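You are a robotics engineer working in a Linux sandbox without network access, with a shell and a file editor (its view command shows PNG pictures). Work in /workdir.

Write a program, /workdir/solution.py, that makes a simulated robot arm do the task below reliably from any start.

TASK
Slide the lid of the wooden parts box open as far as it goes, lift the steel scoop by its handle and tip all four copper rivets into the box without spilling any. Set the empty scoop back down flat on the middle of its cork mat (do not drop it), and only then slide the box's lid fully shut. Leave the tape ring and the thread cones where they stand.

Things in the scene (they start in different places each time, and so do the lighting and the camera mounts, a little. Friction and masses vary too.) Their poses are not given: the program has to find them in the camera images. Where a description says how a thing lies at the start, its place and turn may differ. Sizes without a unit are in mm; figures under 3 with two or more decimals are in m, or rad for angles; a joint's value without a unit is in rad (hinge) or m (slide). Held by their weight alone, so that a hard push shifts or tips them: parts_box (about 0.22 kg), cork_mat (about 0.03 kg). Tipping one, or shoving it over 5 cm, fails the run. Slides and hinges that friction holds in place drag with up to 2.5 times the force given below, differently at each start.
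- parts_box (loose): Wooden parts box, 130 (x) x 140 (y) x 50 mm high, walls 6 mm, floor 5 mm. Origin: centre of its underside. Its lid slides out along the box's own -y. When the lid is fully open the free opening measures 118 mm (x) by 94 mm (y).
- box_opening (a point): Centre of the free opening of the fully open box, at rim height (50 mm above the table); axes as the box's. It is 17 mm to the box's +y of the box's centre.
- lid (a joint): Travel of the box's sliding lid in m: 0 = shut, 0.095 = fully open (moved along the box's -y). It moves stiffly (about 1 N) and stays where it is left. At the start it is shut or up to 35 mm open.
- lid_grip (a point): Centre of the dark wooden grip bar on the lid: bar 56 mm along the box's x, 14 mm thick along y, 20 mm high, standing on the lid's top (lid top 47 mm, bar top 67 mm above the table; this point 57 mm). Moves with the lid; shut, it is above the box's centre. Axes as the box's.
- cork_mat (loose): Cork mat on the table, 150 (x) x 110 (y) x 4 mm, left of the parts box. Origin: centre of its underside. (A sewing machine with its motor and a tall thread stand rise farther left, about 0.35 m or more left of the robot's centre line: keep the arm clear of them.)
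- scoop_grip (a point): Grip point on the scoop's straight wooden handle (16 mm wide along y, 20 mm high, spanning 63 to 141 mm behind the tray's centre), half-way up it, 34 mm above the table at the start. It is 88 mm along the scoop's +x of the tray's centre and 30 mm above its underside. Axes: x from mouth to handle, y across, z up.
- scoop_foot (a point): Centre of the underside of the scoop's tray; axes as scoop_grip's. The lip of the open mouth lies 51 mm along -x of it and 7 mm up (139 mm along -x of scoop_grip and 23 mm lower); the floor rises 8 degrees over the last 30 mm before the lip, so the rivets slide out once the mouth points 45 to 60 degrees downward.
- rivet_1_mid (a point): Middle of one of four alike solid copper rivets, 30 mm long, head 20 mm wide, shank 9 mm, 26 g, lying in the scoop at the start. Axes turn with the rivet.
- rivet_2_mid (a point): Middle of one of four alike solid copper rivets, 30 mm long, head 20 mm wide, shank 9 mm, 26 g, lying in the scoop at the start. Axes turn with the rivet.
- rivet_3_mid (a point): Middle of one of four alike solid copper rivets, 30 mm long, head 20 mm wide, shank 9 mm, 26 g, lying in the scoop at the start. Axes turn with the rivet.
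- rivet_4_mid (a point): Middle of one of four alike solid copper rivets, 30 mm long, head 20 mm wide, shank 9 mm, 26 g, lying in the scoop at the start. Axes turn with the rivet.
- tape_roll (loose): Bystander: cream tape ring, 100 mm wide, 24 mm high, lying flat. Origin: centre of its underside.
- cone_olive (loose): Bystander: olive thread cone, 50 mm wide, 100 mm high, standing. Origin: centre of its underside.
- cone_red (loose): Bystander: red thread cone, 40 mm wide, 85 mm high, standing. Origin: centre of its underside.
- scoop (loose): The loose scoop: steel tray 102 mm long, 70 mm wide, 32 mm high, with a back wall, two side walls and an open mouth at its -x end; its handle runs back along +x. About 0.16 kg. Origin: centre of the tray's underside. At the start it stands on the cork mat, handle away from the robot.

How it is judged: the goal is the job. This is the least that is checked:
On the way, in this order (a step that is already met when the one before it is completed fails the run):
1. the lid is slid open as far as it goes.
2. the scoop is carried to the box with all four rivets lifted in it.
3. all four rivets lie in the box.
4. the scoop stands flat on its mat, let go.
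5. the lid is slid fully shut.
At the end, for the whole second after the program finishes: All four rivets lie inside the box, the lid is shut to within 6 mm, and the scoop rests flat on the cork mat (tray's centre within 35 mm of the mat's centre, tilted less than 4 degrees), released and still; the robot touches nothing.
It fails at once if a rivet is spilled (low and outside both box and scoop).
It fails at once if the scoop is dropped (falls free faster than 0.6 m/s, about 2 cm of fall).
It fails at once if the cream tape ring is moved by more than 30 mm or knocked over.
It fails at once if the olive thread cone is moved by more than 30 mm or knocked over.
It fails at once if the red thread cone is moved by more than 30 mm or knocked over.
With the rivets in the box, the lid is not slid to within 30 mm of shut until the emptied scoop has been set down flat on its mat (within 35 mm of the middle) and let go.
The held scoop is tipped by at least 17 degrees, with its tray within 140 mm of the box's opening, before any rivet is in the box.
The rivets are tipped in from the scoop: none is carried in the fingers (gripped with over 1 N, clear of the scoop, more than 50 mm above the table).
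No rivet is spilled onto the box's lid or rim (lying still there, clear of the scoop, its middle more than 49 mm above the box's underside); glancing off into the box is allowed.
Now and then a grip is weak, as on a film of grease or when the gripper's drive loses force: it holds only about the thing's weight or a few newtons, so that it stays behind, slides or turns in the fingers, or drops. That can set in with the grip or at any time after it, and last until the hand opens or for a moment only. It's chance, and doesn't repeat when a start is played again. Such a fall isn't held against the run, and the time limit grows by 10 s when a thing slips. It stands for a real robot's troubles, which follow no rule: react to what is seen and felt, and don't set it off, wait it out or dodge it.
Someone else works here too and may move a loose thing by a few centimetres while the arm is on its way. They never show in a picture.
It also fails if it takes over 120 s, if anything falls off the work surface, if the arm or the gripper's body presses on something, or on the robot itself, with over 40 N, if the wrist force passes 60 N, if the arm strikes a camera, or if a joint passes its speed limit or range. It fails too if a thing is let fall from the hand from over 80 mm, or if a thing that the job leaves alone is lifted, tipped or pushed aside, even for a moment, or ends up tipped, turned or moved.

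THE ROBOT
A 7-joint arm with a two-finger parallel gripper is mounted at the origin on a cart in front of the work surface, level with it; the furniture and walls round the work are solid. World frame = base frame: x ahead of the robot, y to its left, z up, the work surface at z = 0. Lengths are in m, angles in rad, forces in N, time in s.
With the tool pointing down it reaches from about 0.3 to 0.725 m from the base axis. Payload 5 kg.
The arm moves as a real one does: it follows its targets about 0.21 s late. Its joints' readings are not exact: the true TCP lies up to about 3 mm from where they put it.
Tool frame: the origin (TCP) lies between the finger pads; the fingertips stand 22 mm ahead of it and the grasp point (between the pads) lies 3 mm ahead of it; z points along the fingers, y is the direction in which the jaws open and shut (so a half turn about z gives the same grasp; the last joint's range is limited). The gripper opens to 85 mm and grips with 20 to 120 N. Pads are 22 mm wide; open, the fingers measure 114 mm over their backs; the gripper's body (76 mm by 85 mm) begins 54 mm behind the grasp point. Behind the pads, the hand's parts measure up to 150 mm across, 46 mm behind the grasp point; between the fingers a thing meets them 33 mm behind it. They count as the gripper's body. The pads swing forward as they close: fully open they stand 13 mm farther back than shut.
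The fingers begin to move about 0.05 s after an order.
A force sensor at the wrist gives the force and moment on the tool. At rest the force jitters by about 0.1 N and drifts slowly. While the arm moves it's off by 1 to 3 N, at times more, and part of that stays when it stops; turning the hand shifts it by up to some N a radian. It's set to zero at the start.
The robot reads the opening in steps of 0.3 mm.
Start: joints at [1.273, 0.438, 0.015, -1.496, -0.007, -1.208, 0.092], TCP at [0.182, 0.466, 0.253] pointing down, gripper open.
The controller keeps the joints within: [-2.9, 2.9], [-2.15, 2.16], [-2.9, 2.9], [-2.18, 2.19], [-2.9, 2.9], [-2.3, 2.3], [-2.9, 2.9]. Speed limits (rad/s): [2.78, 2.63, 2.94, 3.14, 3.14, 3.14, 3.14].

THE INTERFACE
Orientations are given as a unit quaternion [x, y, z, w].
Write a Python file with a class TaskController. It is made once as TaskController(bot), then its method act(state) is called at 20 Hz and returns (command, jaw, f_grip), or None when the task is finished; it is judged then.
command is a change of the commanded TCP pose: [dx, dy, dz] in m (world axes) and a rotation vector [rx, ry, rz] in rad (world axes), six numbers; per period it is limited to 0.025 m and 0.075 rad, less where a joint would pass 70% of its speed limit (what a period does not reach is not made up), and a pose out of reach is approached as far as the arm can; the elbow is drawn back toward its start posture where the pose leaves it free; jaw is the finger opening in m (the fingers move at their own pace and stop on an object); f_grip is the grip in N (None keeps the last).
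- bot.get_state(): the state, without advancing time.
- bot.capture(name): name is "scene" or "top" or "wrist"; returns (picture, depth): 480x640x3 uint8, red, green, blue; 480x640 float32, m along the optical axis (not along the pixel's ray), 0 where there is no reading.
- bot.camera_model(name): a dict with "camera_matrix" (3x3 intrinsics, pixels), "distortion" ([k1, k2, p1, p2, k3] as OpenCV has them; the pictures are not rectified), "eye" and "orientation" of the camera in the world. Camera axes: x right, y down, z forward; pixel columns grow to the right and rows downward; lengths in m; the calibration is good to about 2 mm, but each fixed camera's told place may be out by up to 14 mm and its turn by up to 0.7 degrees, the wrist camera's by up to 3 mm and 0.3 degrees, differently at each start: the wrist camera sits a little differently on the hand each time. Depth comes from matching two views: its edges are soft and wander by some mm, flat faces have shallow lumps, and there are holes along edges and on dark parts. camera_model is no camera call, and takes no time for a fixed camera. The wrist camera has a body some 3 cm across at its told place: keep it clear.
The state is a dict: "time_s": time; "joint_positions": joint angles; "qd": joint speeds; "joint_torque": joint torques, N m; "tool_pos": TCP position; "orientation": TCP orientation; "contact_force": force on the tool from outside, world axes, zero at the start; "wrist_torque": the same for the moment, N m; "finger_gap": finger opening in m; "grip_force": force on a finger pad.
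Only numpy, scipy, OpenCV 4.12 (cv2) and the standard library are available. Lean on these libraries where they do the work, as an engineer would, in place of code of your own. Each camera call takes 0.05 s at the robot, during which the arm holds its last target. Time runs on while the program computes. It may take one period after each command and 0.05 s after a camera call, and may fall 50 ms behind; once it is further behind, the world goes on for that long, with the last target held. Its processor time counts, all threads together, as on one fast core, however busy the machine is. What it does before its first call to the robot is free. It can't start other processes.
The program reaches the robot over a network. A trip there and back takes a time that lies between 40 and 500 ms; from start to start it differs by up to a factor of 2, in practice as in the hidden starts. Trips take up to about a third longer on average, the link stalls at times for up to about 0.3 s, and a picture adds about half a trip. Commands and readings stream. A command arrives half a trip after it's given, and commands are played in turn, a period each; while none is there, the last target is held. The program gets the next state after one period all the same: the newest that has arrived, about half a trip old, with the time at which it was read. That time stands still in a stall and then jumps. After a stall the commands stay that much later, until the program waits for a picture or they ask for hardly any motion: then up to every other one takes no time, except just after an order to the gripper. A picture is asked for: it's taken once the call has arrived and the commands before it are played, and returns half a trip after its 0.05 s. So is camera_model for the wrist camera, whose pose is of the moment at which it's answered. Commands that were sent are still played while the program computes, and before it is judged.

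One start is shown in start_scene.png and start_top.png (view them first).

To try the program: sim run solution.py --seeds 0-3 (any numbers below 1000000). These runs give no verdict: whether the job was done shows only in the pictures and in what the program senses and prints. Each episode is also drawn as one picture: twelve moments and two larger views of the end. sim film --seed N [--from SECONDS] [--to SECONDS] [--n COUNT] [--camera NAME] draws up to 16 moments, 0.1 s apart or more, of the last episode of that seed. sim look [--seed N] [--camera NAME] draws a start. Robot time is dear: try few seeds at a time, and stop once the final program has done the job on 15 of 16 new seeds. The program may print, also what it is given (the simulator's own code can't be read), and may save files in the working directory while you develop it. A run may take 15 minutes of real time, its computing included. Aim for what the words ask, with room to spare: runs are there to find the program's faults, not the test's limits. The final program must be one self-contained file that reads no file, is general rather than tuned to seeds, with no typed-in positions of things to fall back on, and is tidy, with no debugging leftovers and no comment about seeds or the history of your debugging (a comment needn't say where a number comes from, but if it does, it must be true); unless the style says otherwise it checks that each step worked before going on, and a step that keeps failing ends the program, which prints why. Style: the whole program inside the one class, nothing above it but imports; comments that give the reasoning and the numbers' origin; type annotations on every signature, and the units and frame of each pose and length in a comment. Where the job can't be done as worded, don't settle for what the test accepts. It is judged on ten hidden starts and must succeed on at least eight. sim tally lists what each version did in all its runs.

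```bash
cd /workdir; ls -la; sim --help; python3 -V; nproc
```

View /workdir/start_scene.png

View /workdir/start_top.png

```text
total 884
drwxr-xr-x  3 agent agent   4096 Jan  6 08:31 .
drwxr-xr-x 23 root  root    4096 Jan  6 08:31 ..
drwxr-xr-x  2 agent agent   4096 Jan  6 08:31 pics
-rw-r--r--  1 agent agent 483602 Jan  1  1970 start_scene.png
-rw-r--r--  1 agent agent 401933 Jan  1  1970 start_top.png
usage: sim [-h] {run,look,film,tally} ...

positional arguments:
  {run,look,film,tally}

options:
  -h, --help            show this help message and exit
Python 3.13.15
4
```

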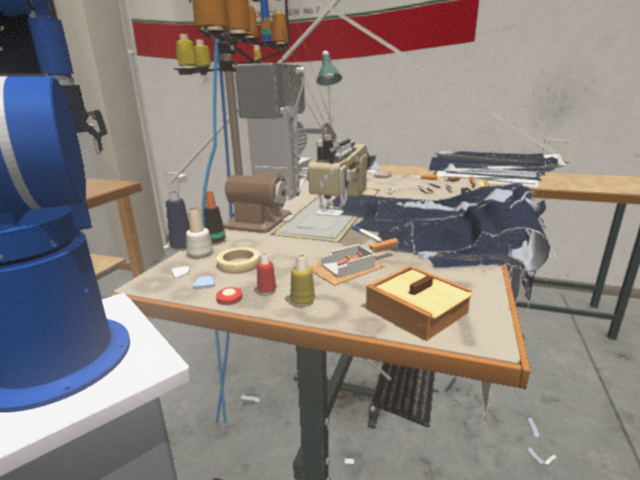

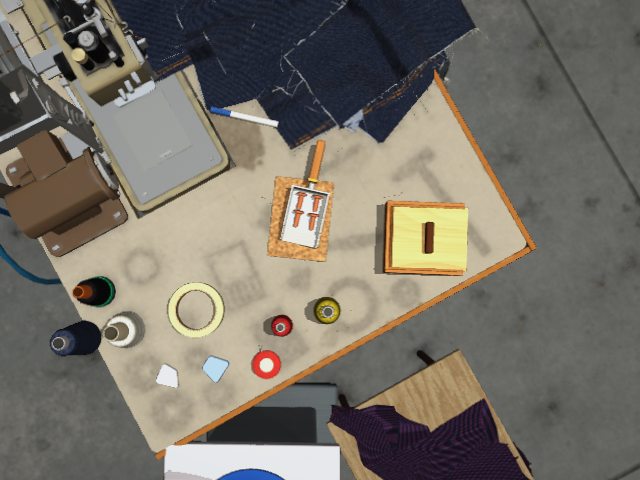

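```bash
cd /workdir; for c in run look film tally; do sim $c --help; done; ls pics; sim tally; python3 -c "import cv2,scipy,numpy;print(cv2.__version__,scipy.__version__,numpy.__version__)"; python3 -c "import matplotlib"
```

```bash
cd /workdir; for s in 1 2 3 4 5 6; do sim look --seed $s --camera top; done; sim look --seed 1 --camera wrist; ls pics
```

```text
usage: sim run [-h] [--seeds SEEDS] [--film] program

positional arguments:
  program

options:
  -h, --help     show this help message and exit
  --seeds SEEDS
  --film
usage: sim look [-h] [--seed SEED] [--camera CAMERA]

options:
  -h, --help       show this help message and exit
  --seed SEED
  --camera CAMERA
usage: sim film [-h] [--seed SEED] [--from START] [--to STOP] [--n N]
                [--camera CAMERA]

options:
  -h, --help       show this help message and exit
  --seed SEED
  --from START
  --to STOP
  --n N
  --camera CAMERA
usage: sim tally [-h] [program]

positional arguments:
  program

options:
  -h, --help  show this help message and exit
no runs yet
4.12.0 1.16.1 2.3.5
Traceback (most recent call last):
  File "<string>", line 1, in <module>
    import matplotlib
ModuleNotFoundError: No module named 'matplotlib'
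```

```text
picture: /workdir/pics/look_1.png
picture: /workdir/pics/look_2.png
picture: /workdir/pics/look_3.png
picture: /workdir/pics/look_4.png
picture: /workdir/pics/look_5.png
picture: /workdir/pics/look_6.png
picture: /workdir/pics/look_7.png
look_1.png
look_2.png
look_3.png
look_4.png
look_5.png
look_6.png
look_7.png
```

```bash
cd /workdir; python3 -c "
import cv2,numpy as np
I=[cv2.imread(f'pics/look_{i}.png') for i in range(1,8)]
print([i.shape for i in I])
cv2.imwrite('m.png',np.vstack([np.hstack(I[0:3]),np.hstack(I[3:6])]))"
```

View /workdir/m.png

View /workdir/pics/look_7.png

```text
[(480, 640, 3), (480, 640, 3), (480, 640, 3), (480, 640, 3), (480, 640, 3), (480, 640, 3), (480, 640, 3)]
```

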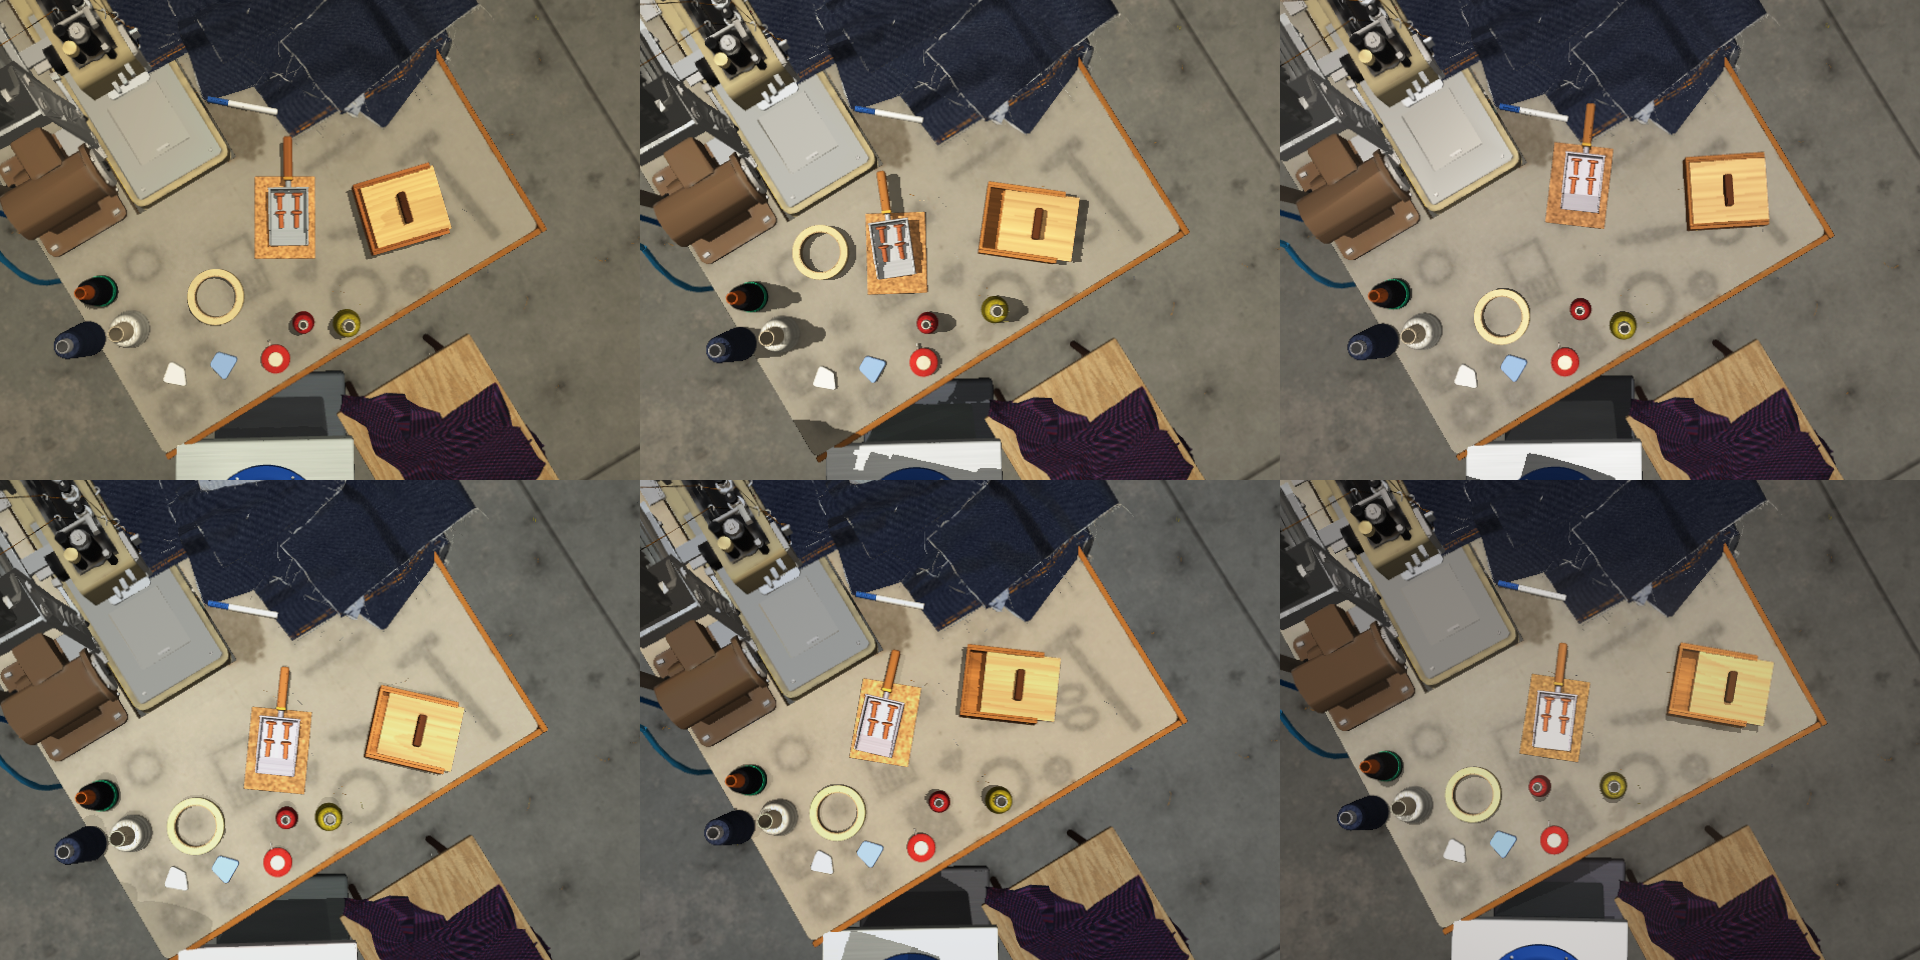

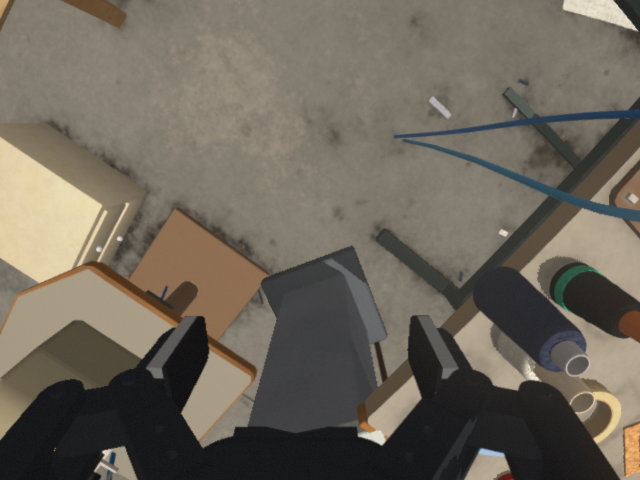

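```bash
cd /workdir; mkdir -p d; cat > probe.py <<'E'
import numpy as np, pickle, time
from scipy.spatial.transform import Rotation as R
class TaskController:
    def __init__(s,bot):
        s.bot=bot; s.log=[]; s.sh=[]; s.g=s.run(); s.st=bot.get_state()
        s.p=np.array(s.st['tool_pos']); s.r=R.from_quat(s.st['orientation'])
        print(s.st, s.r.as_matrix())
    def shot(s,n):
        t=s.bot.get_state()['time_s']
        im,d=s.bot.capture(n); t1=s.bot.get_state()['time_s'];m=s.bot.camera_model(n); st=s.bot.get_state()
        print(n,t,t1,st['time_s'],m); s.sh.append((n,im,d,m,st))
    def go(s,p,r,T):
        n=int(T*20);p0=s.p.copy();r0=s.r;rv=(r*r0.inv()).as_rotvec()
        for i in range(1,n+1):
            u=i/n;u=u*u*(3-2*u)
            pn=p0+(np.array(p)-p0)*u; rn=R.from_rotvec(rv*u)*r0
            c=np.r_[pn-s.p,(rn*s.r.inv()).as_rotvec()]; s.p=pn;s.r=rn
            yield c,0.085,None
        for i in range(16): yield np.zeros(6),0.085,None
    def run(s):
        s.shot('top');s.shot('scene');s.shot('wrist')
        r0=s.r
        yield from s.go([0.25,0.25,0.28],R.from_euler('z',-0.5)*r0,1.5)
        down=lambda a:R.from_euler('z',a)*R.from_matrix(np.diag([-1.,1,-1]))
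        y=np.arctan2(*(-r0.as_matrix()[:2,0])[::-1]); print('yaw',y)
        y0=0 if abs(y)<2 else np.pi
        yield from s.go([0.45,0.0,0.22],R.from_euler('z',-1.2)*r0,2)
        s.shot('wrist');s.shot('top')
        yield from s.go([0.45,-0.25,0.22],R.from_euler('z',-1.2)*r0,1.5)
        s.shot('wrist')
        yield from s.go([0.5,-0.2,0.3],R.from_euler('xyz',[0.3,0.4,-0.6])*r0,1.5)
        yield from s.go([0.55,-0.1,0.3],R.from_euler('xyz',[-0.4,-0.3,-1.6])*r0,2)
        pickle.dump((s.log,s.sh),open(f'd/probe_{int(time.time()*10)}.pk','wb'))
    def act(s,st):
        s.st=st; s.log.append((st,s.p.copy(),s.r.as_quat()))
        return next(s.g,None)
E
sim run probe.py --seeds 2; ls d pics
```

```text
seed 2: ran (17.55 s)
  peaks (forces smoothed over 0.04 s; joint_speed as a share of its limit): {'wrist_N': 0.76, 'joint_speed': 0.35}
  printed:
    {'time_s': 0.0, 'joint_positions': array([ 1.27330235,  0.43813929,  0.01508394, -1.49681277, -0.00671861,
           -1.20799883,  0.09170036]), 'qd': array([ 5.00126309e-04,  3.90547356e-04,  6.99994599e-04, -9.94014915e-04,
            6.22243028e-04,  1.08019845e-03, -2.17873286e-05]), 'joint_torque': array([-2.13420948e-02, -5.24108044e+01, -3.43218981e+00,  1.89589983e+01,
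           -1.07848465e+00,  1.06056259e-02, -3.63593264e-03]), 'tool_pos': array([0.18194095, 0.46534726, 0.25277403]), 'orientation': array([ 8.25866647e-01,  5.63865100e-01, -5.42331621e-04,  3.69356039e-04]), 'contact_force': array([0., 0., 0.]), 'wrist_torque': array([ 0.00108012,  0.00563507, -0.00306907]), 'grip_force': 0.0, 'finger_gap': 0.08528} [[ 3.64111709e-01  9.31355160e-01 -4.79253235e-04]
     [ 9.31354359e-01 -3.64112024e-01 -1.22168141e-03]
     [-1.31232115e-03 -1.52608159e-06 -9.99999139e-01]]
    top 0.0 0.3 0.3 {'camera_matrix': array([[754.90011094,   0.        , 313.94315857],
           [  0.        , 754.90011094, 245.44594599],
           [  0.        ,   0.        ,   1.        ]]), 'distortion': array([0.10638166, 0.        , 0.        , 0.        , 0.        ]), 'eye': array([ 0.44397001, -0.08760644,  1.40810331]), 'orientation': array([-0.69586589,  0.71768136, -0.01662489,  0.02068182])}
    scene 0.3 0.7333 0.7333 {'camera_matrix': array([[394.29672046,   0.        , 327.16504514],
           [  0.        , 394.29672046, 239.79345079],
           [  0.        ,   0.        ,   1.        ]]), 'distortion': array([0.00442955, 0.        , 0.        , 0.        , 0.        ]), 'eye': array([-0.03490574, -0.66643066,  0.38378737]), 'orientation': array([ 0.77260146, -0.3077149 ,  0.20512887, -0.51606267])}
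    wrist 0.7333 1.1833 1.4417 {'camera_matrix': array([[351.53086913,   0.        , 325.32875856],
           [  0.        , 351.53086913, 247.228252  ],
           [  0.        ,   0.        ,   1.        ]]), 'distortion': array([-0.06713423,  0.        ,  0.        ,  0.        ,  0.        ]), 'eye': array([0.21715809, 0.53838563, 0.37385166]), 'orientation': array([ 0.97061883, -0.18243528, -0.02904899,  0.1541837 ])}
    yaw -1.9434755265090784
    wrist 6.5583 7.0417 7.3167 {'camera_matrix': array([[351.53086913,   0.        , 325.32875856],
           [  0.        , 351.53086913, 247.228252  ],
           [  0.        ,   0.        ,   1.        ]]), 'distortion': array([-0.06713423,  0.        ,  0.        ,  0.        ,  0.        ]), 'eye': array([ 0.53089455, -0.006195  ,  0.34169133]), 'orientation': array([-0.69802832,  0.69880882,  0.11054201, -0.11046795])}
    top 7.3167 7.7083 7.7083 {'camera_matrix': array([[754.90011094,   0.        , 313.94315857],
           [  0.        , 754.90011094, 245.44594599],
           [  0.        ,   0.        ,   1.        ]]), 'distortion': array([0.10638166, 0.        , 0.        , 0.        , 0.        ]), 'eye': array([ 0.44397001, -0.08760644,  1.40810331]), 'orientation': array([-0.69586589,  0.71768136, -0.01662489,  0.02068182])}
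    wrist 10.0583 10.5833 10.8583 {'camera_matrix': array([[351.53086913,   0.        , 325.32875856],
           [  0.        , 351.53086913, 247.228252  ],
           [  0.        ,   0.        ,   1.        ]]), 'distortion': array([-0.06713423,  0.        ,  0.        ,  0.        ,  0.        ]), 'eye': array([ 0.5308834 , -0.25617284,  0.34187624]), 'orientation': array([-0.69811015,  0.69870321,  0.11065614, -0.11050456])}
seed 2 drawn, picture: /workdir/pics/film_1_2.png
1 run
d:
probe_17992244600.pk

pics:
film_1_2.png
look_1.png
look_2.png
look_3.png
look_4.png
look_5.png
look_6.png
look_7.png
```

```bash
cd /workdir; cat > v.py <<'E'
import pickle,glob,cv2,numpy as np
from scipy.spatial.transform import Rotation as R
def cloud(d,m):
    u,v=np.meshgrid(np.arange(640.),np.arange(480.))
    n=cv2.undistortPoints(np.stack([u,v],-1).reshape(-1,1,2),m['camera_matrix'],m['distortion']).reshape(480,640,2)
    P=np.dstack([n,np.ones((480,640))])*d[...,None]
    return P@R.from_quat(m['orientation']).as_matrix().T+m['eye']
def pair(im,d,m):
    z=cloud(d,m)[...,2]
    c=cv2.applyColorMap(np.clip((z+0.015)/0.1*255,0,255).astype('u1'),cv2.COLORMAP_TURBO);c[d==0]=0
    return np.vstack([im[...,::-1],c])
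if __name__=='__main__':
    log,sh=pickle.load(open(glob.glob('d/probe*')[0],'rb'))
    cv2.imwrite('m.png',np.hstack([pair(*sh[i][1:4]) for i in (0,3,5)]))
    for n,im,d,m,st in sh:
        if n=='wrist':
            r=R.from_quat(st['orientation']);print(r.inv().apply(m['eye']-st['tool_pos']),(r.inv()*R.from_quat(m['orientation'])).as_matrix().round(3))
    for st,p,q in log[::8]: print(round(st['time_s'],2),st['joint_positions'].round(2),((st['tool_pos']-p)*1000).round(1),st['contact_force'].round(1),st['wrist_torque'].round(2))
E
python3 v.py
```

View /workdir/m.png

View /workdir/pics/film_1_2.png

```text
[ 0.08069025  0.00620217 -0.12118426] [[ 0.001 -0.951 -0.309]
 [ 1.     0.001  0.   ]
 [ 0.    -0.309  0.951]]
[ 0.08069009  0.00620232 -0.12118421] [[ 0.001 -0.951 -0.309]
 [ 1.     0.001  0.   ]
 [ 0.    -0.309  0.951]]
[ 0.08070183  0.00620421 -0.12119211] [[ 0.001 -0.951 -0.309]
 [ 1.     0.001  0.   ]
 [ 0.    -0.309  0.951]]
0.0 [ 1.27  0.44  0.02 -1.5  -0.01 -1.21  0.09] [0. 0. 0.] [0. 0. 0.] [ 0.    0.01 -0.  ]
1.85 [ 1.27  0.44  0.02 -1.5  -0.01 -1.21  0.09] [-11.9  37.8  -4.8] [ 0. -0.  0.] [-0.01  0.    0.  ]
2.26 [ 1.27  0.39 -0.02 -1.56  0.01 -1.19  0.11] [-28.4  87.7 -11.2] [-0.2 -0.   0.1] [ 0.    0.   -0.01]
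2.62 [ 1.23  0.3  -0.11 -1.68  0.03 -1.17  0.14] [-30.2  97.3 -11.1] [-0.1 -0.7  0. ] [ 0.02 -0.01 -0.  ]
3.05 [ 1.17  0.19 -0.21 -1.78  0.04 -1.17  0.17] [-10.4  37.2  -3.5] [-0.3 -1.8  0.1] [-0.02 -0.01 -0.02]
3.44 [ 1.13  0.16 -0.24 -1.82  0.04 -1.17  0.17] [0.4 3.6 0.3] [-0.5 -0.8  0.3] [-0.01 -0.   -0.  ]
3.86 [ 1.11  0.15 -0.23 -1.82  0.04 -1.17  0.17] [-0.8  1.3  0.9] [-0.6 -0.8  0.5] [-0.    0.   -0.01]
4.22 [ 1.11  0.15 -0.22 -1.82  0.04 -1.17  0.18] [-30.8  38.8   9.8] [-0.6 -0.4  0.3] [ 0.03 -0.01 -0.01]
4.64 [ 1.03  0.15 -0.25 -1.83  0.04 -1.16  0.15] [-62.8  79.1  22.1] [-0.5 -0.8  0.9] [ 0.02  0.01 -0.02]
5.05 [ 0.85  0.21 -0.32 -1.83  0.07 -1.12  0.07] [-74.7  86.6  21.4] [-2.  -0.8 -0.7] [ 0.    0.   -0.02]
5.44 [ 0.62  0.31 -0.35 -1.77  0.12 -1.09 -0.01] [-63.4  72.1  18.1] [-1.8 -0.6  0.2] [-0.01 -0.02 -0.03]
5.85 [ 0.41  0.42 -0.34 -1.68  0.15 -1.08 -0.04] [-27.   20.2   8. ] [-1.7 -1.9  0.2] [-0.02 -0.01 -0.01]
6.26 [ 0.31  0.46 -0.3  -1.63  0.15 -1.08 -0.03] [-2.6  0.3  0.7] [-1.2 -1.7  0. ] [ 0.01 -0.03 -0.01]
7.86 [ 0.27  0.44 -0.24 -1.64  0.11 -1.08 -0.  ] [0.2 3.8 0.3] [-1.9 -1.   0.1] [ 0.   -0.01 -0.02]
8.26 [ 0.26  0.44 -0.24 -1.64  0.11 -1.08 -0.  ] [ 0.2 63.3  0.8] [-1.6 -0.5 -0.2] [ 0.02 -0.02 -0.01]
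8.65 [ 0.14  0.44 -0.22 -1.64  0.11 -1.08 -0.1 ] [ -1.6 113.2   0.3] [-1.2 -1.2 -0. ] [ 0.01 -0.02 -0.02]
9.06 [-0.07  0.46 -0.2  -1.59  0.1  -1.09 -0.29] [ 1.1 97.2  3.3] [-1.4 -1.6  0.6] [ 0.    0.01 -0.02]
9.46 [-0.27  0.52 -0.16 -1.49  0.09 -1.13 -0.44] [ 0.3 24.5  3.1] [-0.8 -1.4  0.4] [-0.   -0.   -0.03]
9.83 [-0.34  0.54 -0.13 -1.46  0.07 -1.15 -0.48] [0.2 1.2 1. ] [-1.5 -0.9 -0.1] [ 0.01 -0.   -0.02]
11.04 [-0.36  0.53 -0.1  -1.46  0.05 -1.15 -0.46] [-2.5 -2.2 -3.4] [-1.3 -1.1 -0.1] [ 0.03 -0.   -0.01]
11.46 [-0.38  0.53 -0.08 -1.46  0.05 -1.17 -0.48] [-19.8 -15.  -27.8] [-2.1 -0.7 -0.4] [ 0.01  0.03 -0.02]
11.83 [-0.47  0.54  0.02 -1.35  0.09 -1.32 -0.61] [-24.8 -25.  -33. ] [-1.3 -1.8  0.2] [-0.07 -0.   -0.04]
12.2 [-0.59  0.6   0.17 -1.15  0.14 -1.57 -0.77] [-19.5 -20.6 -25.1] [-0.4 -2.  -0.3] [-0.17 -0.03 -0.03]
12.6 [-0.66  0.7   0.32 -0.93  0.15 -1.81 -0.85] [-3.7 -5.4 -1.4] [-1.1 -1.6 -1. ] [-0.26 -0.07 -0.02]
13.03 [-0.67  0.74  0.36 -0.87  0.15 -1.87 -0.87] [-0.2  0.6  1.6] [-0.7 -1.  -1. ] [-0.29 -0.09 -0.03]
13.45 [-0.67  0.74  0.38 -0.87  0.15 -1.87 -0.87] [-2.6 -5.8  1.1] [-1.  -1.2 -0.8] [-0.31 -0.09 -0.02]
13.83 [-0.67  0.73  0.38 -0.89  0.13 -1.86 -0.83] [-12.8 -25.9  -3.3] [-0.5 -1.8 -1.2] [-0.31 -0.09 -0.02]
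14.26 [-0.53  0.67  0.29 -0.97  0.07 -1.75 -0.58] [-18.3 -35.1  -1.7] [-1.3 -0.9 -0.5] [-0.19 -0.09 -0.02]
14.64 [-0.32  0.65  0.2  -0.99 -0.07 -1.71 -0.2 ] [-20.  -34.5   1.1] [-2.3 -0.2  0.4] [-0.04 -0.08 -0.02]
15.04 [-0.12  0.75  0.14 -0.88 -0.23 -1.81  0.2 ] [-10.8 -20.8   1.5] [-2.1 -1.3  0.5] [ 0.09 -0.21 -0.03]
15.4 [-0.02  0.87  0.13 -0.72 -0.33 -1.95  0.43] [-1.7 -4.5  0.5] [-1.6 -0.6  0.9] [ 0.18 -0.26 -0.02]
15.84 [-0.    0.91  0.14 -0.66 -0.36 -2.01  0.49] [-0.2 -0.8  1.4] [-2.  -0.4  0.7] [ 0.19 -0.29 -0.03]
```

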